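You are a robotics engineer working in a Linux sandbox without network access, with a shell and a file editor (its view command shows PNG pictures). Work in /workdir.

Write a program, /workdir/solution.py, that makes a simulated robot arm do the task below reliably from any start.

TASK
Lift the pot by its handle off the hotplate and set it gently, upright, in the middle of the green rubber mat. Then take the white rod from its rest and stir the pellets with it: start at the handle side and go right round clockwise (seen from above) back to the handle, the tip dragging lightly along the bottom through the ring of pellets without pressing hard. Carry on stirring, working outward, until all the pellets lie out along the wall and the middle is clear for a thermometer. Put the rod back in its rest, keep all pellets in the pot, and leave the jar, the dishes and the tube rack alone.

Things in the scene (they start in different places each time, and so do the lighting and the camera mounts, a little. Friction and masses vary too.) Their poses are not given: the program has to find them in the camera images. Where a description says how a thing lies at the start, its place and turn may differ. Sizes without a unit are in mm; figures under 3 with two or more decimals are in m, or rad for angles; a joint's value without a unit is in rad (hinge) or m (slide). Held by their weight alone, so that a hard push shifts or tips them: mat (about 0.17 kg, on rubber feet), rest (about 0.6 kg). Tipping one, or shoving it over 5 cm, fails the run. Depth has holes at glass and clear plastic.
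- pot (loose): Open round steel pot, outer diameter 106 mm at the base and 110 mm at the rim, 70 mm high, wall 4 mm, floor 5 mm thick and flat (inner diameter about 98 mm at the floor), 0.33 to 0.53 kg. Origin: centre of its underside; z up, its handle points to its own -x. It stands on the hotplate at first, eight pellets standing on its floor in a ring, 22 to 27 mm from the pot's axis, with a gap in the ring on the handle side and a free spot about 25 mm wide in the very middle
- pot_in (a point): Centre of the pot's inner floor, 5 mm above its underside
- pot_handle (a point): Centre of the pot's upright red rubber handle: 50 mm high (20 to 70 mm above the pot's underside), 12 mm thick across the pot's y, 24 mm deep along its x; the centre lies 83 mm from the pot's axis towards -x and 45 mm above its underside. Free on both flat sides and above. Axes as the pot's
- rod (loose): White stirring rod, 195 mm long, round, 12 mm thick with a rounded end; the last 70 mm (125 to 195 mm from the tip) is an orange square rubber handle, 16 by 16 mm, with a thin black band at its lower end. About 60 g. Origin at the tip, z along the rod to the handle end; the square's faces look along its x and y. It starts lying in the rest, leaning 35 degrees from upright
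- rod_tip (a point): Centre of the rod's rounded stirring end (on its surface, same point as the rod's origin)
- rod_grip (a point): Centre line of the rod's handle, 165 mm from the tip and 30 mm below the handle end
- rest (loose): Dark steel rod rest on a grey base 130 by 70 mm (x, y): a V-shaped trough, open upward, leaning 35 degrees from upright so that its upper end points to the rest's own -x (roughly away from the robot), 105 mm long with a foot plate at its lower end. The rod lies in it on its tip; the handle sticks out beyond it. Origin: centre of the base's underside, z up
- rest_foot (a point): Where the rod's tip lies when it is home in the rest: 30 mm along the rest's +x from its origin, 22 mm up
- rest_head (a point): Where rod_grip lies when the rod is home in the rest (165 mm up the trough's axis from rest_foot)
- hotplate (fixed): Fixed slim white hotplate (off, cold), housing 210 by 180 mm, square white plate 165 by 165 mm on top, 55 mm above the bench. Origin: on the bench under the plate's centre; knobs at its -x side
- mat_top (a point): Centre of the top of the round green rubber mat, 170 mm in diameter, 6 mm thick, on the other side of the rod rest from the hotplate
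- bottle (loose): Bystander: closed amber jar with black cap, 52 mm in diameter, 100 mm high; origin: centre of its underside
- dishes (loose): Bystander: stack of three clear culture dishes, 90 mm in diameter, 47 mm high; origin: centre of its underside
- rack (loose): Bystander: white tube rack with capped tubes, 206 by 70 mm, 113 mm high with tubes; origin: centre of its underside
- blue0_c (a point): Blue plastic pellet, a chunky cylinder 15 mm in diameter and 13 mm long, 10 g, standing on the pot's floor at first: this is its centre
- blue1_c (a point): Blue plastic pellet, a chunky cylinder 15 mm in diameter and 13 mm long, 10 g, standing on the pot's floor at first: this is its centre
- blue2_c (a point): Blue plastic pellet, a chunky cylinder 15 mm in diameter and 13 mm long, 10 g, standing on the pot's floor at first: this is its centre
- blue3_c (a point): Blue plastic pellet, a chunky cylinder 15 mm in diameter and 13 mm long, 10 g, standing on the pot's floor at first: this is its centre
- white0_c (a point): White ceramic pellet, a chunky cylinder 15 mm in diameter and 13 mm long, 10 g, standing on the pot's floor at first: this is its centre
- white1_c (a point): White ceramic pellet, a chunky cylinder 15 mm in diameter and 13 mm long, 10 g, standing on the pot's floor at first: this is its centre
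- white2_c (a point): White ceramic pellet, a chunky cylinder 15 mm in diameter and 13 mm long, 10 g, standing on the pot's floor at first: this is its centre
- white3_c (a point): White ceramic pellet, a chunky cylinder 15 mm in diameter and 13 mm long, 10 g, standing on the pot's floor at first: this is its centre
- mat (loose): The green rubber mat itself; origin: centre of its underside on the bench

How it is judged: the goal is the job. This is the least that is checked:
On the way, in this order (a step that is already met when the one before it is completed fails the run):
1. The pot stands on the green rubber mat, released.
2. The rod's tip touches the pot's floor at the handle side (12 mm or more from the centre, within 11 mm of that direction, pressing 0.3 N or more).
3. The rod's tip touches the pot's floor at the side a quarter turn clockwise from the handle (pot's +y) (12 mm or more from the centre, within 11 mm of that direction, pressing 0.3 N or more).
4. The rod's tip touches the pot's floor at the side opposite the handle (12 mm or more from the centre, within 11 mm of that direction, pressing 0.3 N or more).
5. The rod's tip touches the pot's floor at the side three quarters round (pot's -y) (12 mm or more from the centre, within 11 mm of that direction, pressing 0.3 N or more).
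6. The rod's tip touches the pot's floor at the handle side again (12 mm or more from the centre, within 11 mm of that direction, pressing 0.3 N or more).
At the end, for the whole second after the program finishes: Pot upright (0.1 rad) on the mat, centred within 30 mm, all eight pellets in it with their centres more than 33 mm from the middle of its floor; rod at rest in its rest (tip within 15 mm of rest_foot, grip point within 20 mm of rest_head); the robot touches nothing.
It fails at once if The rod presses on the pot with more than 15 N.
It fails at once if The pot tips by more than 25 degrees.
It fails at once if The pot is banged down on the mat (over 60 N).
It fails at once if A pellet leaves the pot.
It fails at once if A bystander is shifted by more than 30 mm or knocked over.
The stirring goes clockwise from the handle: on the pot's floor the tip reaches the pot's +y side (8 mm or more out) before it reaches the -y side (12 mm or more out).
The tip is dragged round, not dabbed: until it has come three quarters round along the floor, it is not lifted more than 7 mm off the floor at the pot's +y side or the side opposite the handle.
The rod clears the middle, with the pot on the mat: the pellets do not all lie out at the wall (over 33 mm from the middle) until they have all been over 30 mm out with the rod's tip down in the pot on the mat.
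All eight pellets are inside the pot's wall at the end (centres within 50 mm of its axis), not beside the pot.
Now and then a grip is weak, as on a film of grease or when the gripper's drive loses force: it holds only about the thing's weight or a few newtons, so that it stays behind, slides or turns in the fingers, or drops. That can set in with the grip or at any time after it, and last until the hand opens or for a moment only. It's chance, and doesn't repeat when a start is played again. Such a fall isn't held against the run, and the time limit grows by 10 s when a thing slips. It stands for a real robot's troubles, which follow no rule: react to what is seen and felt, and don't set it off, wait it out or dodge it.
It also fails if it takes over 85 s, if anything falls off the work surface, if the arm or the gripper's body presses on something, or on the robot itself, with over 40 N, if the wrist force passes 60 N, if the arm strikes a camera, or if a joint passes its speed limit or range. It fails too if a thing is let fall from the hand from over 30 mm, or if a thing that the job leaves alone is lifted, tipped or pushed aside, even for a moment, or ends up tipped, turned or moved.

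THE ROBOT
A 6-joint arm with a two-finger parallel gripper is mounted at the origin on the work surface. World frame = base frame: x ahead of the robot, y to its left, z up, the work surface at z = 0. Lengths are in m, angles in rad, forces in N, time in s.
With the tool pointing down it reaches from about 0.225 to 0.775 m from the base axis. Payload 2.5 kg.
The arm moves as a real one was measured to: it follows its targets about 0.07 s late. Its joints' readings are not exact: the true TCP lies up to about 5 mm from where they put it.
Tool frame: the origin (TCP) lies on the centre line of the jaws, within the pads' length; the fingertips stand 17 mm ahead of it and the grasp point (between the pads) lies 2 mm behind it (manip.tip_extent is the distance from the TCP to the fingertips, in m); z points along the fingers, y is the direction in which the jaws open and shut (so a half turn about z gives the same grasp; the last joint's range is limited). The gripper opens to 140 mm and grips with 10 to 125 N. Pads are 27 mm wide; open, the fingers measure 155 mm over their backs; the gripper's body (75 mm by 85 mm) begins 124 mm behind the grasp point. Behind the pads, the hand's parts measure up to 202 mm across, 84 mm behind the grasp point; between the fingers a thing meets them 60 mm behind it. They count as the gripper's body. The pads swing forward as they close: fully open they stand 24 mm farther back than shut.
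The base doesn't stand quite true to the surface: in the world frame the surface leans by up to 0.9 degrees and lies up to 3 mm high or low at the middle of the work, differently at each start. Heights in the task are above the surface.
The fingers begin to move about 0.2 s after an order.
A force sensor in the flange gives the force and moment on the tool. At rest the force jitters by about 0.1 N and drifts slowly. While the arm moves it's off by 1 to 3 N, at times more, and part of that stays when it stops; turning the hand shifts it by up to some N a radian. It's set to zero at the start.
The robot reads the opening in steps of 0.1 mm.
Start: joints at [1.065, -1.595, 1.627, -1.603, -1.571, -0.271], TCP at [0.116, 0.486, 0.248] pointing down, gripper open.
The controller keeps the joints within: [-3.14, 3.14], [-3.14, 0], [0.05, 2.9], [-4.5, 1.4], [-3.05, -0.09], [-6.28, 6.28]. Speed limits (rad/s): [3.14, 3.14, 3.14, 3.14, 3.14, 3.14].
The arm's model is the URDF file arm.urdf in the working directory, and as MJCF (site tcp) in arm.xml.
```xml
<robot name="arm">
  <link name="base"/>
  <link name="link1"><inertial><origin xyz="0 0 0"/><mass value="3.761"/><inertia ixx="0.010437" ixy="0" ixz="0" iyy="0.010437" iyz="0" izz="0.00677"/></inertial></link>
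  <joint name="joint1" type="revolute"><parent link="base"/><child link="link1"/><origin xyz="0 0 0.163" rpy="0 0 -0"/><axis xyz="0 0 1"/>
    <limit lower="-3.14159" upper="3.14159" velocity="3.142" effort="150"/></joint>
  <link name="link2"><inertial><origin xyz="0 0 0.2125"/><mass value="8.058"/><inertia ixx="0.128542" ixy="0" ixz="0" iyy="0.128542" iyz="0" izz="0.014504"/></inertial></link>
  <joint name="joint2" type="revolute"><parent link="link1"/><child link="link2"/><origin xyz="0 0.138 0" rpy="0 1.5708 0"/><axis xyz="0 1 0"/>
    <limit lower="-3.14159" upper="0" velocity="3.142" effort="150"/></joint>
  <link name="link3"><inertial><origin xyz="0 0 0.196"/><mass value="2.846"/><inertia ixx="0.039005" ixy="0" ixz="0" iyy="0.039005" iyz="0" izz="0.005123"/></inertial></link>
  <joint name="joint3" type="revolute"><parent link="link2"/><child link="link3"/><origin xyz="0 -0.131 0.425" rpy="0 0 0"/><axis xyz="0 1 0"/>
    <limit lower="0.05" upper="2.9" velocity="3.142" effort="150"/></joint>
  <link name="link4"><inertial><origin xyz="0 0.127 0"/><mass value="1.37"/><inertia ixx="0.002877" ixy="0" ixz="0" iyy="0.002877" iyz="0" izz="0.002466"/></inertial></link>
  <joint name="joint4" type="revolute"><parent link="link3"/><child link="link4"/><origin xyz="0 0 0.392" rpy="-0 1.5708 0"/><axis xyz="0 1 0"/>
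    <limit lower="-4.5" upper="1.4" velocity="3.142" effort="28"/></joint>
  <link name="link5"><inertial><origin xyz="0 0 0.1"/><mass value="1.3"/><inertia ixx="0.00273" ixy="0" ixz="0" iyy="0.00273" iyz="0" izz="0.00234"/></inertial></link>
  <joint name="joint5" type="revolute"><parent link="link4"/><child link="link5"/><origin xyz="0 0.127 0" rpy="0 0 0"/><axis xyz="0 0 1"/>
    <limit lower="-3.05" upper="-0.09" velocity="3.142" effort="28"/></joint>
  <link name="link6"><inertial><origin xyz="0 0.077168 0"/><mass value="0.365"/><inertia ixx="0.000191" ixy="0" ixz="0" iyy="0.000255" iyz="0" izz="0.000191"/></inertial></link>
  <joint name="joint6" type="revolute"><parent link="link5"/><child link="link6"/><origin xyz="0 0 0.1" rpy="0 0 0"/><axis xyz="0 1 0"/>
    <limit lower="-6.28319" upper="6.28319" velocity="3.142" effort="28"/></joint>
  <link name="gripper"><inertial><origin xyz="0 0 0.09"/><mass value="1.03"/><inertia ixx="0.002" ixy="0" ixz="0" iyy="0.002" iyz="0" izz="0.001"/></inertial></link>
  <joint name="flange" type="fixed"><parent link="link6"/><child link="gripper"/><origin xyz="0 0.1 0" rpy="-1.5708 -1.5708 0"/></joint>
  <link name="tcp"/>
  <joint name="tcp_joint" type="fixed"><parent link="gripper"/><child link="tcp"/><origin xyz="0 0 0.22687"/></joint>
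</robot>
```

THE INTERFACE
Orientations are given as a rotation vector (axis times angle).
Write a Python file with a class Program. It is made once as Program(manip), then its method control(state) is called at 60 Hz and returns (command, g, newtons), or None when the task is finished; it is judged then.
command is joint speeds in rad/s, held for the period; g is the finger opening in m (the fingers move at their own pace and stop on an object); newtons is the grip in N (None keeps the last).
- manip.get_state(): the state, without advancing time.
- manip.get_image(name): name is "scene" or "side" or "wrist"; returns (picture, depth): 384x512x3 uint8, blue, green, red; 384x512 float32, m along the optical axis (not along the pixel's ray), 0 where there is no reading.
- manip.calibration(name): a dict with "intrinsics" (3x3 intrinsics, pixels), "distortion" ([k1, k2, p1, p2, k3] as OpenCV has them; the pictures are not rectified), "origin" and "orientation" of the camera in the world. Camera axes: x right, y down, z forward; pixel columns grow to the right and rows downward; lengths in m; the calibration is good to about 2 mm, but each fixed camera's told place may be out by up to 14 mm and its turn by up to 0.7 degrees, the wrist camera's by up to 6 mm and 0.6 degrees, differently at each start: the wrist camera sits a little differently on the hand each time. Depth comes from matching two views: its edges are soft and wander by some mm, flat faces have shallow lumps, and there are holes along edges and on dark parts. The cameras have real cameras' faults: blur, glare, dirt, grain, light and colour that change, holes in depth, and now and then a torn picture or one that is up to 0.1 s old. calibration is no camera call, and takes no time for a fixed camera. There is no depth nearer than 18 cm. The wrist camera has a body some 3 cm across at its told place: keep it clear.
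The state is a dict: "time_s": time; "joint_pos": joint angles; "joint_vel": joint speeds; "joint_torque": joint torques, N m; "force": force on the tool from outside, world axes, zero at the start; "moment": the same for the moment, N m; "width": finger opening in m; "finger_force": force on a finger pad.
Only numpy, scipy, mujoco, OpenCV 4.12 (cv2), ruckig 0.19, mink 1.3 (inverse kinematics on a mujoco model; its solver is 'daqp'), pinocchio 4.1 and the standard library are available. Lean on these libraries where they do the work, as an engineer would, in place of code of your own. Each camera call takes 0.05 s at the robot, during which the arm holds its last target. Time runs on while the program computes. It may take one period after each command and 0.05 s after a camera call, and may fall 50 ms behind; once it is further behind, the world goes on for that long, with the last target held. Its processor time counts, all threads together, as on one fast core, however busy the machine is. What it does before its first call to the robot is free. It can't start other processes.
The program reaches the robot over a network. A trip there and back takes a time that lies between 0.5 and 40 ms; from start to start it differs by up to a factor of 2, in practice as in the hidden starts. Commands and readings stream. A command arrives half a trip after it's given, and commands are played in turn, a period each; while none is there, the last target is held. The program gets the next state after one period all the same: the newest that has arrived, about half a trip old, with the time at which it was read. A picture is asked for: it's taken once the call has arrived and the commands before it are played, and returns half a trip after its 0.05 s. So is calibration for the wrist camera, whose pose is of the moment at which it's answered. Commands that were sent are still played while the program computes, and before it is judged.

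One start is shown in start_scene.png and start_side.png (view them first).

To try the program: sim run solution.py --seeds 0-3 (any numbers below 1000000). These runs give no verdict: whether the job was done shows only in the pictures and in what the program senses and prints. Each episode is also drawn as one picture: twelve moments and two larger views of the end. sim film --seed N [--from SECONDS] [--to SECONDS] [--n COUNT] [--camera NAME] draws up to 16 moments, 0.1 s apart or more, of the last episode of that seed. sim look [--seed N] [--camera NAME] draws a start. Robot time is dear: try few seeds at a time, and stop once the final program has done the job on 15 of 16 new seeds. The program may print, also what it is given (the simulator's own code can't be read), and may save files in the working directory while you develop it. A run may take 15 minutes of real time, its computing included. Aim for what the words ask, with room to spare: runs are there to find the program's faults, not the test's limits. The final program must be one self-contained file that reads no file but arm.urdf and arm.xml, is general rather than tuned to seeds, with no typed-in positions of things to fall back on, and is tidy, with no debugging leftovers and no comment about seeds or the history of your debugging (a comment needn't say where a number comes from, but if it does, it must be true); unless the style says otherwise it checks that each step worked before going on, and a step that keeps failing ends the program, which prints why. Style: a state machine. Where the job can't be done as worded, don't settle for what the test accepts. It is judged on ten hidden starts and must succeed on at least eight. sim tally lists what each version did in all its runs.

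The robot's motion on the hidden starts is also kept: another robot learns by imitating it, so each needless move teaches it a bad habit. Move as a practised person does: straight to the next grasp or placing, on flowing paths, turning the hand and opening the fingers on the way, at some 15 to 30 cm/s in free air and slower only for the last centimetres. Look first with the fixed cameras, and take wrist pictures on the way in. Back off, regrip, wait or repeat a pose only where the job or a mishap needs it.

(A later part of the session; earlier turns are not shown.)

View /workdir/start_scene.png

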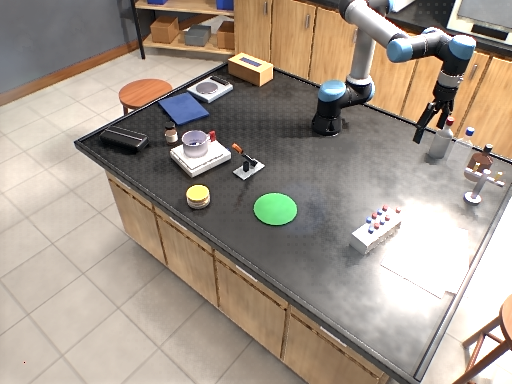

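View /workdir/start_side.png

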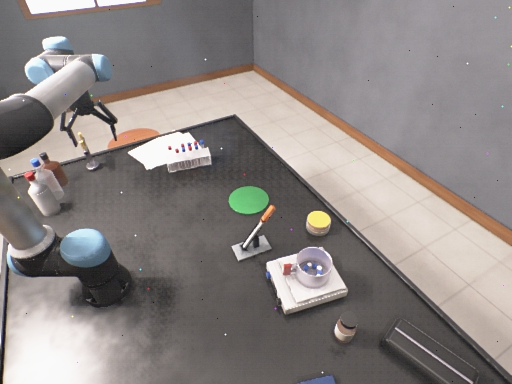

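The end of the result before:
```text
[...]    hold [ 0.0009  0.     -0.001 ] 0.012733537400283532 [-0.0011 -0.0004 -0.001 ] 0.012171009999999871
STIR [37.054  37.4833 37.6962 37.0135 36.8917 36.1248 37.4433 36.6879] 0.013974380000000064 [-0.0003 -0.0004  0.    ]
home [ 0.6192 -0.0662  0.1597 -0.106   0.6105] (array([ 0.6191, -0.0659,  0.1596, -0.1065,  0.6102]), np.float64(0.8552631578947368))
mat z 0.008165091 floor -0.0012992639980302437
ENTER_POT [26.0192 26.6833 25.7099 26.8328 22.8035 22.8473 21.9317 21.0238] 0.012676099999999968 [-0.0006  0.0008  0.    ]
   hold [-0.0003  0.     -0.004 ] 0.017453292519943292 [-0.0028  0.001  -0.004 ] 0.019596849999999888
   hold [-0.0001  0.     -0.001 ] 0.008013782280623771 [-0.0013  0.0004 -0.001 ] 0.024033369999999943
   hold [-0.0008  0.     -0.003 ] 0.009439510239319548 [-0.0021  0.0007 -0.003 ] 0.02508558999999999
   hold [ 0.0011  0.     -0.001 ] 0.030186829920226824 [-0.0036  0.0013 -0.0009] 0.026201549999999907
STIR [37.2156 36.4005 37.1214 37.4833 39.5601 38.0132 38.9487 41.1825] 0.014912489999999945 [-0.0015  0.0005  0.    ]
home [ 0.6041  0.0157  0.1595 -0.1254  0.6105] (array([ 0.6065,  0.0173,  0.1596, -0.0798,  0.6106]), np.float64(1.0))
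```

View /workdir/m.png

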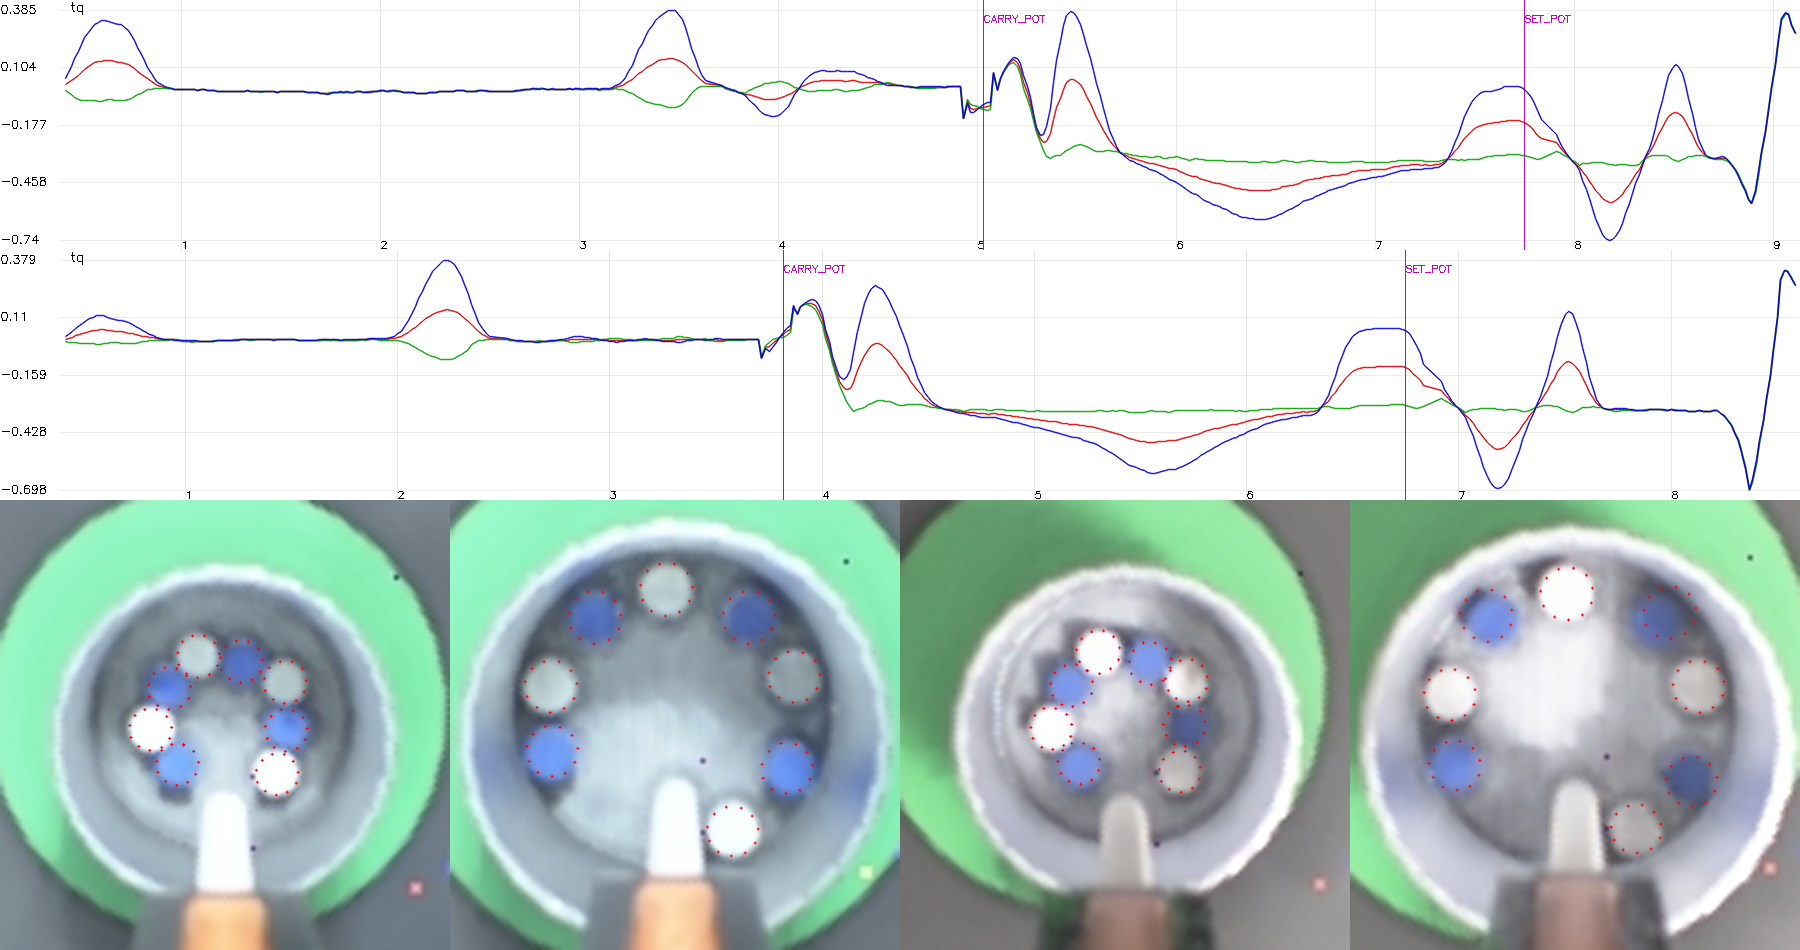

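```bash
cd /workdir; python - <<'E'
s=open('head.py').read()
a=s.index('def progress');b=s.index('class RodHold')
s=s[:a]+'''class Path:
    """A spline over its length: it starts at the first pose, is drawn by the middle ones and ends at the last."""

    def __init__(self, poses):
        degree = min(3, len(poses) - 1)
        knots = np.r_[np.zeros(degree), np.linspace(0, 1, len(poses) - degree + 1), np.ones(degree)]
        self.spline = BSpline(knots, np.array(poses), degree)
        self.u = np.linspace(0, 1, 800)
        steps = np.diff(self.spline(self.u), axis=0) * [1, 1, 1, 0.12, 0.2]
        self.arc = np.r_[0, np.cumsum(np.linalg.norm(steps, axis=1))]
        self.length = self.arc[-1]

    def __call__(self, distance):
        return self.spline(np.interp(distance, self.arc, self.u))


class Pace:
    """Jerk-limited progress along a path, in legs of (end distance, top speed, end speed)."""

    def __init__(self, legs, accel):
        self.legs = legs
        self.generator, self.now, self.after = Ruckig(1, DT), InputParameter(1), OutputParameter(1)
        self.now.max_acceleration, self.now.max_jerk = [accel], [7.0]
        self.braking = False

    def __iter__(self):
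        for distance, speed, end_speed in self.legs:
            if self.braking:
                return
            self.now.target_position, self.now.max_velocity = [distance], [speed]
            self.now.target_velocity = [end_speed]
            result = Result.Working
            while result == Result.Working:
                result = self.generator.update(self.now, self.after)
                self.after.pass_to_input(self.now)
                yield self.after.new_position[0]

    def brake(self):
        self.braking = True
        self.now.control_interface = ControlInterface.Velocity
        self.now.target_velocity, self.now.max_acceleration, self.now.max_jerk = [0.0], [2.0], [30.0]

    def time_left(self):
        return self.after.trajectory.duration - self.after.time


class Senses:
    """The last few readings of the arm and of the force sensor."""

    def __init__(self):
        self.history = deque(maxlen=8)

    def add(self, time, point, force, moment):
        self.history.append(np.r_[time, point, force, moment])

    def tcp(self):
        return self.history[-1][1:4]

    def force(self, count=8):
        return np.mean(list(self.history)[-count:], axis=0)[4:7]

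    def moment(self, count=8):
        return np.mean(list(self.history)[-count:], axis=0)[7:]

    def acceleration(self):
        rows = np.array(self.history)
        times = np.vander((rows[:, 0] - rows[-1, 0]) / DT, 3)
        return 2 * np.linalg.lstsq(times, rows[:, 1:4], rcond=None)[0][0] / DT ** 2


'''+s[b:]
s=s.replace("from ruckig import InputParameter","from ruckig import ControlInterface, InputParameter")
a=s.index('MAX_STRETCH = ');b=s.index('def unit')
s=s[:a]+'''MAX_STRETCH = 0.79                      # shoulder to wrist, with the elbow still well bent
FLANGE_TO_TCP = 0.227
LADEN_MASS_MOMENT = 0.31                # kg m about the flange, of the hand with the pot
FINGER_DELAY = 0.15                     # the fingers are told to close this long before the hand arrives

# The job
POT_GRIP, ROD_GRIP, LOOSE_GRIP = 100.0, 60.0, 10.0
OPENING = 0.05
POT_GRASP_HEIGHT = 0.040                # TCP above the pot's underside
CARRY_HEIGHT = 0.020                    # the pot's underside above what it is carried over
REST_BERTH = 0.105                      # the pot's axis keeps this far from the rod
FIRST_LAP, LAST_LAP = 0.019, 0.0265     # radii of the tip's path
STIR_SPEED, STIR_FORCE = 0.06, 3.2
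CLEAR_RADIUS = 0.035                    # a pellet's centre beyond this lies along the wall
BUMP_FORCE = 15.0
MAX_SETBACKS = 3                        # for each state


'''+s[b:]
s+='''
def pot_hand(pot, yaw):
    """The hand pose that holds the pot by its handle."""
    return pose(pot - HANDLE_REACH * heading(yaw) + POT_GRASP_HEIGHT * UP, yaw)


def rod_hand(rod, lowest):
    """The hand pose that takes the rod as nearly end-on as the arm can reach, with the pads above a level."""
    for tilt in np.linspace(min(rod[4], np.radians(32)), 0, 33):
        pads = lowest + 0.002 + TIP_EXTENT * np.cos(tilt) + PAD_WIDTH / 2 * np.sin(tilt)
        hand = pose([*rod[:2], max(rod[2], pads)], rod[3], tilt)
        if stretch(hand) < MAX_STRETCH:
            break
    return hand


def detour(start, end, rod):
    """Level points from a start to an end that swing round the foot of the rod in its rest."""
    u = np.linspace(0, 1, 14)[:, None]
    shaft = np.linspace(rod_tip(rod), rod[:3], 10)[:, :2]
    for pull in np.arange(0, 0.4, 0.005):
        points = start[:2] + (end - start)[:2] * u - 4 * u * (1 - u) * pull * heading(rod[3])[:2]
        gaps = np.linalg.norm(points[:, None] - shaft, axis=2).min(1)
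        sides = (points - shaft[0]) @ rod_rotation(rod[3], 0)[:2, :2]
        crossing = np.nonzero(sides[:-1, 1] * sides[1:, 1] <= 0)[0]
        if gaps.min() >= min(REST_BERTH, gaps[0] - 0.002, gaps[-1] - 0.002) and np.all(sides[crossing, 0] < 0):
            break
    return points


def spiral(entry, pellets, yaw):
    """Offsets of the tip from the pot's axis: clockwise laps from the handle side, working outward."""
    if np.linalg.norm(pellets, axis=1).min(initial=1) > FIRST_LAP - 0.002:
        turns, radii = [0, 1.05, 1.9, 3], [FIRST_LAP, FIRST_LAP, LAST_LAP, LAST_LAP]
    else:
        turns, radii = [0, 0.8, 2, 3, 4], [0.008, 0.009, FIRST_LAP, LAST_LAP, LAST_LAP]
    laps = [-np.interp(t, turns, radii) * heading(yaw - 2 * np.pi * t) for t in np.linspace(0, turns[-1], 36 * turns[-1] + 1)]
    return laps if abs(entry - radii[0]) < 0.001 else [-entry * heading(yaw), *laps]

'''
s=s.replace("PAD_WIDTH, FULL_OPENING, OPEN_TIP_Z = 0.027, 0.14, -0.007","PAD_WIDTH, FULL_OPENING = 0.027, 0.14\nTIP_EXTENT, OPEN_TIP_Z = 0.017, -0.007  # fingertips ahead of the TCP, shut and fully open")
open('head.py','w').write(s)

s=open('vis.py').read()
s=s.replace('''def fit_rod(''','''def find_mat(view, guess):
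    """Centre of the top of the partly hidden mat near a guess, or None."""
    green = view.tint("green")
    points = view.points[(green > 0.08) & view.near(guess, 0.2)]
    if len(points) < 500:
        return None
    level = np.median(points[:, 2])
    points = points[np.abs(points[:, 2] - level) < 0.005]
    starts = guess[:2], cv2.minEnclosingCircle(np.ascontiguousarray(points[:, :2]) * 1000)[0] / np.float64(1000)
    centre, share = max((fit_disc(view, green, MAT_RADIUS, [*start, level], (24, 8, 3), only_level=True) for start in starts),
                        key=lambda fit: fit[1])
    return np.r_[centre, level] if share > 0.6 else None


def bench_level(view, place):
    points = view.points[view.near(place, 0.15)][::5].astype(float)
    return fit_plane(points, np.percentile(points[:, 2], 30)) @ [*place[:2], 1]


def fit_rod(''')
s=s.replace('''def fit_disc(view, image, radius, guess, reaches):
    """Centre (x, y) of the level disc at the guess's height that is bright in an image, and the share of its edge seen."""
    angles = np.linspace(0, 2 * np.pi, 90, endpoint=False)
    edge = [(image, ring(radius, angles, guess[2]), ring(1, angles), ring(1, angles + np.pi / 2))]
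''','''def fit_disc(view, image, radius, guess, reaches):
    """Centre (x, y) of a level disc that is bright in an image, and the share of its unhidden edge that was found."""
    angles = np.linspace(0, 2 * np.pi, 90, endpoint=False)
    pixels = view.project(ring(radius + 0.008, angles) + guess)
    behind = sample(ndimage.maximum_filter(view.depth, 3), pixels[None])[0] > (guess - view.origin) @ view.rotation[:, 2] * 0.85
    angles = angles[behind & np.all((pixels > 8) & (pixels < np.subtract(view.depth.shape[::-1], 8)), axis=1)]
    if len(angles) < 15:
        return np.array(guess[:2]), 0.0
    edge = [(image, ring(radius, angles, guess[2]), ring(1, angles), ring(1, angles + np.pi / 2))]
''').replace(", only_level=True","").replace("ndimage.maximum_filter(view.depth, 3)","cv2.dilate(view.depth, None)")
s=s.replace('''        points = view.points[blob & (orange > 0.5 * np.percentile(orange[blob], 80)) & (view.depth > 0)].astype(float)
''','''        core = ndimage.binary_erosion(blob & (orange > 0.5 * np.percentile(orange[blob], 80)), iterations=2)
        points = view.points[core & (view.depth > 0)].astype(float)
''').replace("if len(points) < 60:\n            continue\n        middle","if len(points) < 30:\n            continue\n        middle").replace("if len(points) < 60 or np.linalg","if len(points) < 30 or np.linalg")
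open('vis.py','w').write(s)
E
cat > prog.py <<'E'


# ---------------------------------------------------------------- the job

class State(Enum):
    SURVEY = auto()
    FIND_POT = auto()
    GRASP_POT = auto()
    CARRY_POT = auto()
    SET_POT = auto()
    RESCUE_POT = auto()
    FIND_ROD = auto()
    SEARCH_ROD = auto()
    GRASP_ROD = auto()
    AIM_ROD = auto()
    LOWER_ROD = auto()
    STIR = auto()
    CHECK_PELLETS = auto()
    RETURN_ROD = auto()
    DONE = auto()


class Setback(Exception):
    """A step did not work: why, and the state that deals with it."""

    def __init__(self, reason, remedy):
        super().__init__(reason)
        self.remedy = remedy


class Program:
    """Each state is the generator method of its name: it yields a hand pose per period and returns the next state."""

    def __init__(self, manip):
        self.manip = manip
        self.arm, self.senses = Arm(), Senses()
        self.machine = self.run()
        self.state = self.reading = None
        self.setbacks = Counter()
        self.opening, self.grip = FULL_OPENING, LOOSE_GRIP
        self.lens = self.mount = None                   # the wrist camera and its place on the hand
        self.rough = {}                                 # what the fixed cameras saw
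        self.plate = self.mat = self.pot = self.pot_yaw = None
        self.rod = self.home = self.hold = None         # the rod as last seen, in its rest, and in the hand
        self.pellets = self.entry = None
        self.unloaded = None                            # force and moment readings before a load came on
        self.departure = []                             # poses that lead the next move clear of what was let go
        self.placed = self.stirred = False

    def control(self, state):
        self.reading = state
        self.senses.add(state["time_s"], self.arm.tool_frame(state["joint_pos"])[0], state["force"], state["moment"])
        target = next(self.machine, None)
        if target is None:
            return None
        return self.arm.step(target), self.opening, self.grip

    def run(self):
        self.arm.start(self.reading["joint_pos"])
        self.state = State.SURVEY
        while self.state is not State.DONE:
            self.report(self.state.name)
            try:
                self.state = yield from getattr(self, self.state.name.lower())()
            except Setback as setback:
                self.setbacks[self.state] += 1
                if self.setbacks[self.state] > MAX_SETBACKS:
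                    self.report(f"giving up, {self.state.name} keeps failing: {setback}")
                    return
                self.report(f"setback: {setback}")
                self.state = setback.remedy
        self.report("finished: the pot is on the mat, its middle is clear and the rod is in its rest")

    def report(self, text):
        print(f"{self.reading['time_s']:5.1f} s  {text}")

    # ------------------------------------------------------------ skills

    def wait(self, seconds):
        for _ in range(round(seconds / DT)):
            yield self.arm.target

    def move(self, *poses, speed=0.3, accel=0.9, end_speed=0.0, watch=None, grip=None):
        """Follow a path, closing the fingers on arrival if given a grip. Brakes and raises what `watch` returns."""
        path = Path([self.arm.target, *self.departure, *poses])
        self.departure = []
        pace, trouble, before = Pace([(path.length, speed, end_speed)], accel), None, self.senses.force()
        for distance in pace:
            if trouble is None:
                trouble = watch and watch()
                if np.linalg.norm(self.senses.force(3) - before) > BUMP_FORCE and self.opening > 0:
                    self.departure = [path(max(distance - 0.06, 0))]
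                    trouble = Setback("the hand bumped into something", State.FIND_ROD if self.placed else State.FIND_POT)
                if trouble:
                    pace.brake()
                elif grip and pace.time_left() < FINGER_DELAY:
                    self.opening, self.grip = 0.0, grip
            yield path(distance)
        if trouble:
            raise trouble

    def creep(self, direction, speed, reach, force, watch=None):
        """Advance slowly until pushed back with a force, or for a distance. Returns whether it touched."""
        settle = round(0.2 / DT)
        for tick in range(settle + int(reach / speed / DT)):
            trouble = watch and watch()
            if trouble:
                raise trouble
            if tick == settle:
                self.unloaded = self.senses.force(5), self.senses.moment(2)
            if tick > settle and (self.unloaded[0] - self.senses.force(2)) @ direction > force:
                # The target has run on ahead of the arm: take that back.
                yield shifted(self.arm.target, (self.senses.tcp() - self.arm.target[:3]) @ direction * direction)
                return True
            yield shifted(self.arm.target, speed * DT * direction)
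        return False

    def look(self):
        yield from self.wait(0.08)
        picture = self.manip.get_image("wrist")
        point, rotation = self.arm.tool_frame(self.manip.get_state()["joint_pos"])
        return View("wrist", *picture, self.lens, point + rotation @ self.mount[0], rotation @ self.mount[1])

    def await_grip(self, thickness):
        """Wait for the closing fingers. Returns whether they press firmly on something of about this thickness."""
        widths = deque(maxlen=5)
        for _ in range(round(1.0 / DT)):
            yield self.arm.target
            widths.append(self.reading["width"])
            if widths[0] < OPENING - 0.005 and len(widths) == widths.maxlen and np.ptp(widths) < 0.0004:
                break
        return self.holding(thickness) and self.firm()

    def holding(self, thickness):
        return 0.5 * thickness < self.reading["width"] < 1.5 * thickness

    def firm(self):
        return self.reading["finger_force"] > 0.4 * self.grip

    def release(self, *departure):
        """Open the fingers; the next move will begin with these offsets from here."""
        self.opening, self.grip = OPENING, LOOSE_GRIP
        for _ in range(round(1.0 / DT)):
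            if self.reading["width"] > 0.022:
                break
            yield self.arm.target
        self.departure = [shifted(self.arm.target, offset) for offset in departure]

    # ------------------------------------------------------------ the pot

    def survey(self):
        """Find things roughly with the fixed cameras, and the wrist camera's true place from the fingers in its view."""
        sightings = []
        for name in ("side", "scene"):
            lens = self.manip.calibration(name)
            turn = Rotation.from_rotvec(lens["orientation"]).as_matrix()
            sightings.append(survey_bench(View(name, *self.manip.get_image(name), lens, lens["origin"], turn)))
        for key in {*sightings[0], *sightings[1]}:
            places = [seen[key] for seen in sightings if key in seen]
            self.rough[key] = np.mean(places, axis=0) if np.linalg.norm(places[0] - places[-1]) < 0.06 else places[0]
        if self.mount is None:
            self.lens = self.manip.calibration("wrist")
            point, rotation = self.arm.tool_frame(self.reading["joint_pos"])
            origin = (self.lens["origin"] - point) @ rotation
            turn = rotation.T @ Rotation.from_rotvec(self.lens["orientation"]).as_matrix()
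            offset, share = finger_offset(View("wrist", *self.manip.get_image("wrist"), self.lens, origin, turn))
            if share < 0.5:
                raise Setback("the wrist camera does not show the fingers clearly", State.SURVEY)
            self.mount = origin - offset, turn
        yield self.arm.target

        if self.setbacks[State.SURVEY] >= 2 and "mat" not in self.rough and {"pot", "rod"} <= self.rough.keys():
            # Glare can wash the mat out. It lies across the rest from the pot, where the wrist camera will find it.
            self.rough["mat"] = self.rough["pot"] + 2 * (self.rough["rod"] - self.rough["pot"]) * [0, 1]
        missing = {"pot", "rod", "mat"} - self.rough.keys()
        if missing:
            raise Setback(f"the fixed cameras do not show the {' or the '.join(sorted(missing))}", State.SURVEY)
        self.pot = np.r_[self.rough["pot"], PLATE_HEIGHT]
        self.pot_yaw = np.arctan2(*(self.rough["pot"] - self.rough["handle"])[::-1])
        return State.FIND_POT

    def find_pot(self):
        self.opening = OPENING
        above = shifted(pot_hand(self.pot, self.pot_yaw), (0.095 + 0.03 * self.setbacks[State.FIND_POT]) * UP)
        far = np.linalg.norm((above - self.arm.target)[:2]) > 0.15
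        yield from self.move(*([shifted(above, 0.06 * UP)] if far else []), above)
        found = locate_pot((yield from self.look()), self.pot)
        if found is None:
            raise Setback("no upright pot is seen", State.FIND_POT)
        self.pot, self.pot_yaw = found
        if self.plate is None:
            # The fixed cameras are off by about as much for the other things as for the pot.
            self.plate = self.pot
            error = np.r_[self.pot[:2] - self.rough["pot"], self.pot[2] - PLATE_HEIGHT]
            self.mat = np.r_[self.rough["mat"], MAT_HEIGHT] + error
            self.rod = pose(np.r_[self.rough["rod"], REST_HEAD_HEIGHT] + error, 0.0, REST_LEAN)
        if np.linalg.norm(self.pot - self.mat) < 0.012:
            self.placed = True
            self.departure = [shifted(above, 0.08 * UP)]
            return State.FIND_ROD
        return State.GRASP_POT

    def grasp_pot(self):
        hand = pot_hand(self.pot, self.pot_yaw)
        self.unloaded = self.senses.force(3), self.senses.moment(3)
        yield from self.move(shifted(hand, 0.06 * UP), hand, speed=0.2, grip=POT_GRIP)
        if not (yield from self.await_grip(HANDLE_THICKNESS)):
            yield from self.release(0.04 * UP)
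            raise Setback("no firm grip on the pot's handle", State.FIND_POT)
        return State.CARRY_POT

    def watch_pot(self, lifted_at=0.0):
        """A watch on the pot in the hand. Held level, its weight twists steadily about the line of the jaws."""
        twists = deque(maxlen=30)

        def watch():
            if not self.holding(HANDLE_THICKNESS):
                return Setback("the pot slipped out of the fingers", State.RESCUE_POT)
            if not twists and self.senses.tcp()[2] < lifted_at:
                return None
            ahead = heading(self.arm.target[3])
            twists.append((self.senses.moment() - self.unloaded[1]) @ np.cross(UP, ahead)
                          - LADEN_MASS_MOMENT * self.senses.acceleration() @ ahead)
            if twists[-1] < 0.13 or abs(twists[-1] - np.median(twists)) > 0.2:
                return Setback("the pot is slipping in the fingers", State.RESCUE_POT)
            return None

        return watch

    def carry_pot(self):
        """Carry the pot low, round the foot of the rest, to just short of the mat where the camera sees past it."""
        yaw = np.arctan2(self.mat[1], self.mat[0])
        sideways = np.cross(UP, heading(yaw)) * np.sign(self.mat[1] - self.rod[1])
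        end = self.mat - 0.04 * heading(yaw) - 0.07 * sideways + (CARRY_HEIGHT + 0.004) * UP
        if np.linalg.norm((self.pot - self.mat)[:2]) < 0.09:
            end[:2] = self.pot[:2]
        points = detour(self.pot, end, self.rod)
        high = max(self.pot[2] + CARRY_HEIGHT, end[2])
        heights = np.interp(np.linalg.norm(points - self.plate[:2], axis=1), [0.2, 0.3], [high, end[2]])
        yaws = np.linspace(self.pot_yaw, yaw, len(points))
        lift = [pot_hand(np.r_[self.pot[:2], z], self.pot_yaw) for z in (high - 0.008, high)]
        route = [pot_hand(np.r_[point, z], turn) for point, z, turn in zip(points, heights, yaws)][1:]
        yield from self.move(*lift, *route, speed=0.25, accel=0.6, watch=self.watch_pot(self.arm.target[2] + 0.010))
        self.pot_yaw = yaw
        return State.SET_POT

    def set_pot(self):
        view = yield from self.look()
        mat = locate_mat(view, self.mat)
        if mat is not None:
            self.mat = mat
        elif self.setbacks[State.SET_POT] < 1:
            raise Setback("the mat's edge is not seen", State.SET_POT)
        inside = view.points[view.near(self.arm.target[:3] + HANDLE_REACH * heading(self.pot_yaw), 0.036), 2]
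        sag = self.arm.target[2] - POT_GRASP_HEIGHT + POT_FLOOR - (np.percentile(inside, 30) if len(inside) else 0)
        if sag > 0.006:
            raise Setback("the pot hangs askew in the fingers", State.RESCUE_POT)
        yield from self.wait(3 * DT)
        hand = pot_hand(self.mat, self.pot_yaw)
        yield from self.move(shifted(hand, CARRY_HEIGHT * UP), shifted(hand, 0.016 * UP), shifted(hand, 0.008 * UP),
                             speed=0.15, accel=0.6, end_speed=0.012, watch=self.watch_pot())
        if not (yield from self.creep(-UP, 0.012, 0.018, 2.5)):
            raise Setback("the pot did not touch down", State.RESCUE_POT)
        self.pot = np.r_[self.mat[:2], self.senses.tcp()[2] - POT_GRASP_HEIGHT]
        yield from self.release(0.07 * UP, 0.19 * UP)
        self.placed = True
        return State.FIND_ROD

    def rescue_pot(self):
        """Let the slipped pot down flat where it is, or back on the hotplate while it is still over that."""
        self.pot_yaw = self.arm.target[3]
        self.pot = self.arm.target[:3] + HANDLE_REACH * heading(self.pot_yaw)
        from_plate = np.linalg.norm((self.pot - self.plate)[:2])
        self.pot[2] = self.plate[2] if from_plate < 0.11 else self.mat[2] - MAT_HEIGHT
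        if self.holding(HANDLE_THICKNESS):
            if 0.025 < from_plate < 0.11:
                self.pot = self.plate.copy()
                yield from self.move(pose([*pot_hand(self.pot, self.pot_yaw)[:2], self.arm.target[2]], self.pot_yaw), speed=0.1)
            self.grip = LOOSE_GRIP
            drop = self.arm.target[2] - pot_hand(self.pot, self.pot_yaw)[2]
            yield from self.creep(-UP, 0.03, max(drop - 0.002, 0.002), 6.0)
        yield from self.release(0.05 * UP)
        return State.FIND_POT

    # ------------------------------------------------------------ the rod

    def find_rod(self):
        """Look at the rod from above, on the way to it or after putting it back."""
        self.opening = OPENING
        above = pose(self.rod[:3] - (0.04 + 0.1 * max(np.sin(self.rod[4]) - 0.6, 0)) * heading(self.rod[3]), self.rod[3], 0.1)
        above[2] = max(above[2] + 0.085, 0.15)
        far = np.linalg.norm((above - self.arm.target)[:2]) > 0.15
        yield from self.move(*([shifted(above, 0.02 * UP)] if far else []), above)
        view = yield from self.look()
        rod = locate_rod(view, self.rod, 0.08, self.home is None)
        if rod is None:
            retry = self.setbacks[State.FIND_ROD] == 0 or self.home is None
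            raise Setback("the rod is not seen where it should be", State.FIND_ROD if retry else State.SEARCH_ROD)
        self.rod = rod
        if self.home is None:
            self.home = rod
        if self.at_home() and not self.placed:
            return State.FIND_POT
        return State.DONE if self.at_home() and self.stirred else State.GRASP_ROD

    def at_home(self):
        return max(np.linalg.norm(self.rod[:3] - self.home[:3]), np.linalg.norm(rod_tip(self.rod) - rod_tip(self.home))) < 0.01

    def search_rod(self):
        """Look for the dropped rod from higher up: where it was lost, then between the rest and the pot."""
        yield from self.release()
        tries = self.setbacks[State.SEARCH_ROD]
        centre = self.rod[:3] if tries == 0 else (self.home[:3] + self.pot) / 2 + (0, 0, -0.12, 0.1)[tries] * heading(0)
        above = pose([centre[0] - 0.06, centre[1], 0.3], 0.0)
        yield from self.move(pose([*self.arm.target[:2], 0.3], *self.arm.target[3:] * [1, 0.3]), above)
        rod = locate_rod((yield from self.look()), centre, 0.4, False)
        if rod is None:
            raise Setback("the dropped rod is not seen", State.SEARCH_ROD)
        self.rod = rod
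        return State.FIND_ROD

    def grasp_rod(self):
        hand = rod_hand(self.rod, self.home[2] - REST_HEAD_HEIGHT if self.rod[2] < 0.03 else 0.0)
        yield from self.move(shifted(hand, self.way_off(hand)), hand, speed=0.2, grip=ROD_GRIP)
        if not (yield from self.await_grip(HANDLE_SIDE)):
            yield from self.release(self.way_off(hand))
            raise Setback("no firm grip on the rod", State.FIND_ROD)
        self.hold = RodHold.between(hand, self.rod)
        if self.stirred or not self.at_home():
            return State.RETURN_ROD
        self.departure = self.rest_lane()
        return State.AIM_ROD

    @staticmethod
    def way_off(hand):
        return 0.05 * UP - 0.025 * heading(hand[3])

    def rest_lane(self):
        """Hand poses that lead the rod out of the open side of the trough."""
        out = unit(UP - rod_rotation(*self.home[3:])[:, 0])
        lean = min(0.35 + self.hold.angle, REST_LEAN)
        return [self.hold.hand(shifted(self.home, 0.03 * out)),
                self.hold.hand(pose(self.home[:3] + 0.05 * out + 0.05 * UP - 0.02 * heading(self.home[3]), self.home[3], lean))]

    def watch_rod(self):
        if self.holding(HANDLE_SIDE):
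            return None
        self.rod = self.hold.rod(self.arm.target)
        if np.linalg.norm(self.rod[:3] - self.home[:3]) > 0.06:
            return Setback("the rod slipped out of the fingers", State.SEARCH_ROD)
        self.rod = self.home
        return Setback("the rod stayed behind in its rest", State.FIND_ROD)

    def aim_rod(self):
        """Bring the tip over the handle side of the pot; check the rod in the hand, the pot and the pellets."""
        tip = self.pot - FIRST_LAP * heading(self.pot_yaw) + (POT_HEIGHT + 0.022) * UP
        above = self.hold.upright(tip, self.pot_yaw)
        far = np.linalg.norm((above - self.arm.target)[:2]) > 0.1
        yield from self.move(*([shifted(above, 0.025 * UP)] if far else []), above, watch=self.watch_rod)
        view = yield from self.look()

        hold = measure_hold(view, above, self.hold)
        if np.linalg.norm(rod_tip(hold.rod(above)) - tip) > 0.009 or not self.firm():
            self.hold = hold
            raise Setback("the rod has slipped in the fingers", State.RETURN_ROD)
        centre = locate_rim(view, self.pot)
        if centre is None:
            raise Setback("the pot's rim is not seen", State.AIM_ROD)
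        self.pot = centre
        if np.linalg.norm((self.pot - self.mat)[:2]) > 0.022:
            self.placed = False
            raise Setback("the pot is not in the middle of the mat", State.RETURN_ROD)
        rod = self.hold.rod(above)
        self.tip_error = tip_offset(view, rod)
        self.pellets = locate_pellets(view, self.pot, rod)
        self.report(f"hold {rod_tip(hold.rod(above)) - tip} tip {self.tip_error} pot-mat {self.pot - self.mat} pellets {np.linalg.norm(self.pellets, axis=1) * 1e3}")  #DBG
        return State.LOWER_ROD

    def tip_pose(self, offset):
        """The hand pose that puts the upright rod's tip at an offset from the middle of the pot's floor."""
        return self.hold.upright(self.pot + POT_FLOOR * UP + offset - self.tip_error, self.pot_yaw)

    def lower_rod(self):
        """Touch the floor at a free spot on the handle side."""
        radii = np.linspace(FIRST_LAP, 0, 8)
        spots = -radii[:, None] * heading(self.pot_yaw)
        room = np.linalg.norm(spots[:, None, :2] - self.pellets, axis=2).min(1, initial=1) - PELLET_RADIUS - ROD_RADIUS
        best = np.argmax(np.minimum(room, 0.001))
        self.entry = radii[best]
        height = 0.007 if room[best] > -0.002 else PELLET_HEIGHT + 0.007
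        yield from self.move(self.tip_pose(spots[best] + 0.06 * UP), self.tip_pose(spots[best] + height * UP),
                             speed=0.16, accel=0.7, end_speed=0.009, watch=self.watch_rod)
        if not (yield from self.creep(-UP, 0.009, height + 0.006, 1.5, self.watch_rod)):
            self.departure = [self.tip_pose(spots[best] + 0.05 * UP)]
            raise Setback("the tip does not feel the floor", State.RETURN_ROD)
        self.report(f"floor {self.senses.tcp()[2] - self.tip_pose(0)[2]:.4f}")  #DBG
        return State.STIR

    def stir(self):
        """Drag the tip round, keeping a light force on the floor and giving way where pellets wedge against the wall."""
        centre = self.tip_pose(0)
        path = Path([shifted(centre, offset) for offset in spiral(self.entry, self.pellets, self.pot_yaw)])
        pace = Pace([(path.length, STIR_SPEED, 0.0)], 0.25)
        lever = rod_tip(self.hold.rod(centre)) - centre[:3] - FLANGE_TO_TCP * rod_rotation(*centre[3:])[:, 2]
        floor = z = self.arm.target[2]
        give, trouble = 0.0, None
        drags = deque(maxlen=12)
        for distance in pace:
            hand = path(distance)
            outward = unit(hand[:3] - centre[:3] + 1e-9)
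            press = self.senses.force(2)[2] - self.unloaded[0][2]
            # The moment gives the sideways force on the tip far more finely than the force reading does.
            side = np.cross(UP, self.senses.moment(2) - self.unloaded[1] - np.cross(lever, press * UP)) / -lever[2]
            travel = unit(self.senses.tcp() - self.senses.history[-4][1:4] + 1e-9)
            if abs(travel @ heading(self.pot_yaw)) > 0.6 and distance > 0.01:
                drags.append(-side @ travel)
            if trouble is None:
                trouble = self.watch_rod() or self.stirring_trouble(floor - z, press, side, drags)
                if trouble:
                    pace.brake()
            z += 0.0007 * (press - STIR_FORCE) * DT
            give += (0.006 * max(-side @ outward - 1.0, 0) - 1.5 * give) * DT
            hand[2] = z
            yield shifted(hand, -give * outward)
            self.trace.append((distance, press, -side @ outward, -side @ travel, floor - z, give))  #DBG
        if trouble and self.holding(HANDLE_SIDE):
            # The tip stays down until it is back on the handle side.
            back = self.tip_pose(-0.012 * heading(self.pot_yaw))
            back[2] = z + 0.002
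            yield from self.move(shifted(self.arm.target, 0.002 * UP), back, speed=0.08, watch=self.watch_rod)
            self.departure = [shifted(back, 0.05 * UP)]
        if trouble:
            raise trouble
        return State.CHECK_PELLETS

    def stirring_trouble(self, sunk, press, side, drags):
        if sunk > 0.004 or not self.firm():
            return Setback("the rod slides in the fingers", State.RESEAT_ROD)
        if len(drags) == drags.maxlen and np.mean(drags) < 0.25:
            return Setback("the tip does not drag on the floor", State.RESEAT_ROD)
        if press > 9 or np.linalg.norm(side) > 5:
            return Setback("the tip is jammed", State.AIM_ROD)
        return None

    def check_pellets(self):
        view = yield from self.look()
        centre = locate_rim(view, self.pot)
        if centre is not None:
            self.pot = centre
        radii = np.linalg.norm(locate_pellets(view, self.pot, self.hold.rod(self.arm.target)), axis=1)
        self.report(f"pellets seen {np.sort(np.round(1000 * radii).astype(int))} mm from the middle")
        # The rod can hide one or two, but only out at the wall behind it.
        if len(radii) < PELLET_COUNT - 2 or radii.min() < CLEAR_RADIUS:
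            self.departure = [shifted(self.arm.target, 0.05 * UP)]
            raise Setback("the pellets are not all at the wall", State.AIM_ROD)
        self.stirred = True
        return State.RETURN_ROD

    def reseat_rod(self):
        """Lift the slipping rod out and see how it sits now, so that it can be laid in its rest and gripped afresh."""
        above = self.tip_pose(-0.012 * heading(self.pot_yaw) + (POT_HEIGHT + 0.025) * UP)
        yield from self.move(above, speed=0.2, watch=self.watch_rod)
        self.hold = measure_hold((yield from self.look()), above, self.hold)
        return State.RETURN_ROD

    def return_rod(self):
        rise = self.pot[2] + POT_HEIGHT + 0.015 + GRIP_FROM_TIP - self.hold.rod(self.arm.target)[2]
        self.departure = [shifted(self.arm.target, height * UP) for height in (0.55 * rise, rise, rise + 0.035) if rise > 0.005]
        rotation = rod_rotation(*self.home[3:])
        inward = -unit(UP - rotation[:, 0])
        seat = self.hold.hand(shifted(self.home, 0.0015 * rotation[:, 2]))
        yield from self.move(*self.rest_lane()[::-1], shifted(seat, -0.012 * inward), end_speed=0.025, watch=self.watch_rod)
        yield from self.creep(inward, 0.025, 0.007, 2.5)
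        yield from self.release(self.way_off(seat))
        self.rod = self.home
        return State.FIND_ROD
E
python - <<'E'
import re
s=open('vis.py').read()
s=s.replace('def survey(','def survey_bench(').replace('def find_pot(','def locate_pot(').replace('def find_mat(','def locate_mat(').replace('def find_hold(','def measure_hold(').replace('def find_pellets(','def locate_pellets(')
s=s.replace('''seen["pot_heading"] = heading(angles[ndimage.gaussian_filter1d(sample(red, spots).sum(0), 2, mode="wrap").argmax()])[:2]''','''yaw = angles[ndimage.gaussian_filter1d(sample(red, spots).sum(0), 2, mode="wrap").argmax()]
        seen["handle"] = seen["pot"] - HANDLE_REACH * heading(yaw)[:2]''')
s=s.replace('''def find_rod(view, guess, radius):
    """(x, y, z of rod_grip, yaw, lean) of the rod however it lies, its handle near a guess; or None."""''','''def locate_rod(view, guess, radius, in_rest):
    """Pose of the rod, its handle near a guess; or None. Unless known to be in its rest, it may lie any way."""''')
s=s.replace('''            best, best_share = rod, share
    return best
''','''            best, best_share = rod, share
    if best is None:
        return None
    # Lying in the rest or flat on the bench, its height and lean are known better than depth gives them.
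    level = bench_level(view, rod_tip(best))
    for height, lean in ((REST_HEAD_HEIGHT, REST_LEAN), (HANDLE_SIDE / 2, np.radians(89))):
        if in_rest or (abs(best[2] - level - height) < 0.015 and abs(best[4] - lean) < 0.2):
            grip = view.origin + (best[:3] - view.origin) * (level + height - view.origin[2]) / (best[2] - view.origin[2])
            rod, share = fit_rod(view, pose(grip, best[3], lean), [0.01, 0.01, 0.0005, 0.2, 0.002], (6, 3))
            if share > max(0.6, best_share - 0.2):
                return rod
    return None if in_rest else best
'''.replace("if in_rest or (abs(best[2] - level - height) < 0.015 and abs(best[4] - lean) < 0.2):","if (in_rest and lean == REST_LEAN) or (abs(best[2] - level - height) < 0.015 and abs(best[4] - lean) < 0.2):"))
s=s.replace('''def locate_mat(''','''def locate_rim(view, guess):
    """Centre of the underside of the pot on the mat, from its rim's outline against the green or else in depth."""
    for image in (-view.tint("green"), relief(view, guess[2])):
        centre, share = fit_disc(view, image, POT_RADIUS, guess + POT_HEIGHT * UP, (12, 5, 3))
        if share > 0.6:
            return np.r_[centre, guess[2]]
    return None


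def locate_mat(''')
s=s.replace('''    raised = np.nan_to_num((view.points[..., 2] - level) / POT_HEIGHT, nan=0.5).clip(0, 1)
    centre, share = fit_disc(view, raised,''','''    centre, share = fit_disc(view, relief(view, level),''')
s=s.replace('''def locate_pot(''','''def relief(view, level):
    """Image of the height above a level, up to the pot's; holes in the depth count as half way."""
    return np.nan_to_num((view.points[..., 2] - np.float32(level)) / POT_HEIGHT, nan=0.5).clip(0, 1)


def locate_pot(''')
open('vis.py','w').write(s)
s=open('prog.py').read()
s=s.replace("    RETURN_ROD = auto()","    RESEAT_ROD = auto()\n    RETURN_ROD = auto()").replace("self.pellets = self.entry = None","self.pellets = self.entry = self.tip_error = None\n        self.trace = []  #DBG")
open('prog.py','w').write(s)
s=open('dbg.py').read()
s=s.replace("n=f'data","s._d['trace']=s.trace;n=f'data")
open('dbg.py','w').write(s)
E
cat > mk.sh <<'E'
cat head.py vis.py prog.py | grep -v '#DBG' > solution.py; cat head.py vis.py prog.py dbg.py > dev.py
E
sh mk.sh; mv data/r_* old/; cat > a9.py <<'E'
from ld import *
for f in sorted(glob.glob('old/r_*')):
    d=pickle.load(open(f,'rb'))
    for step,v,V,e in views(d):
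        t=time.process_time()
        if step=='SET_POT': print(step,locate_mat(v,V['mat']))
        if step=='GRASP_POT': print(step,locate_pot(v,V['pot']))
        if step in('GRASP_ROD','RETURN_ROD'): print(step,locate_rod(v,V['home'],.08,False))
        if step in('ENTER_POT','STIR'): print(step,locate_rim(v,V['pot']),fit_disc(v,relief(v,V['pot'][2]),POT_RADIUS,V['pot']+.07*UP,(12,5,3)))
        print('   ',round(time.process_time()-t,3))
E
python a9.py && sim run dev.py --seeds 5-8
```

```text
GRASP_POT (array([ 0.597 , -0.2631,  0.055 ]), np.float64(-0.287873526778443))
    0.029
SET_POT None
    0.021
GRASP_ROD [ 0.6175 -0.0659  0.1594 -0.1069  0.6102]
    0.072
ENTER_POT [0.6171 0.2067 0.013 ] (array([0.6176, 0.2065]), np.float64(0.8461538461538461))
    0.016
STIR [0.6175 0.2072 0.013 ] (array([0.6178, 0.2069]), np.float64(0.8333333333333334))
    0.016
RETURN_ROD [ 0.6146 -0.066   0.1372 -0.1149  0.6449]
    0.052
GRASP_POT (array([0.5821, 0.3013, 0.0571]), np.float64(0.33390696019261956))
    0.026
SET_POT None
    0.018
GRASP_ROD [ 0.6039  0.0157  0.1594 -0.1265  0.6106]
    0.124
ENTER_POT [ 0.6036 -0.2155  0.0095] (array([ 0.6035, -0.2158]), np.float64(0.8076923076923077))
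    0.031
STIR [ 0.6034 -0.2156  0.0095] (array([ 0.6033, -0.2151]), np.float64(0.7564102564102564))
    0.031
RETURN_ROD [ 0.611   0.0166  0.1802 -0.08    0.6106]
    0.141
seed 5: stopped at 0.00 s: the program stopped with an error, or used up its computing time (0.0 s)
  peaks (forces smoothed over 0.04 s; joint_speed as a share of its limit): {'wrist_N': 0.0, 'joint_speed': 0.0}
  printed:
    Traceback (most recent call last):
      File "/workdir/dev.py", line 1146, in control
        try: r=super().control(st)
               ~~~~~~~~~~~~~~~^^^^
      File "/workdir/dev.py", line 701, in control
        target = next(self.machine, None)
      File "/workdir/dev.py", line 710, in run
        self.report(self.state.name)
        ~~~~~~~~~~~^^^^^^^^^^^^^^^^^
      File "/workdir/dev.py", line 1142, in report
        s._d['txt'].append((s.state['time_s'],t));super().report(t)
                            ~~~~~~~^^^^^^^^^^
    TypeError: 'State' object is not subscriptable
    saved data/r_15048831.pkl
seed 6: stopped at 0.00 s: the program stopped with an error, or used up its computing time (0.0 s)
  peaks (forces smoothed over 0.04 s; joint_speed as a share of its limit): {'wrist_N': 0.0, 'joint_speed': 0.0}
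  printed:
    Traceback (most recent call last):
      File "/workdir/dev.py", line 1146, in control
        try: r=super().control(st)
               ~~~~~~~~~~~~~~~^^^^
      File "/workdir/dev.py", line 701, in control
        target = next(self.machine, None)
      File "/workdir/dev.py", line 710, in run
        self.report(self.state.name)
        ~~~~~~~~~~~^^^^^^^^^^^^^^^^^
      File "/workdir/dev.py", line 1142, in report
        s._d['txt'].append((s.state['time_s'],t));super().report(t)
                            ~~~~~~~^^^^^^^^^^
    TypeError: 'State' object is not subscriptable
    saved data/r_15048884.pkl
seed 7: stopped at 0.00 s: the program stopped with an error, or used up its computing time (0.0 s)
  peaks (forces smoothed over 0.04 s; joint_speed as a share of its limit): {'wrist_N': 0.0, 'joint_speed': 0.0}
  printed:
    Traceback (most recent call last):
      File "/workdir/dev.py", line 1146, in control
        try: r=super().control(st)
               ~~~~~~~~~~~~~~~^^^^
      File "/workdir/dev.py", line 701, in control
        target = next(self.machine, None)
      File "/workdir/dev.py", line 710, in run
        self.report(self.state.name)
        ~~~~~~~~~~~^^^^^^^^^^^^^^^^^
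      File "/workdir/dev.py", line 1142, in report
        s._d['txt'].append((s.state['time_s'],t));super().report(t)
                            ~~~~~~~^^^^^^^^^^
    TypeError: 'State' object is not subscriptable
    saved data/r_15048831.pkl
seed 8: stopped at 0.00 s: the program stopped with an error, or used up its computing time (0.0 s)
  peaks (forces smoothed over 0.04 s; joint_speed as a share of its limit): {'wrist_N': 0.0, 'joint_speed': 0.0}
  printed:
    Traceback (most recent call last):
      File "/workdir/dev.py", line 1146, in control
        try: r=super().control(st)
               ~~~~~~~~~~~~~~~^^^^
      File "/workdir/dev.py", line 701, in control
        target = next(self.machine, None)
      File "/workdir/dev.py", line 710, in run
        self.report(self.state.name)
        ~~~~~~~~~~~^^^^^^^^^^^^^^^^^
      File "/workdir/dev.py", line 1142, in report
        s._d['txt'].append((s.state['time_s'],t));super().report(t)
                            ~~~~~~~^^^^^^^^^^
    TypeError: 'State' object is not subscriptable
    saved data/r_15048811.pkl
4 run
```

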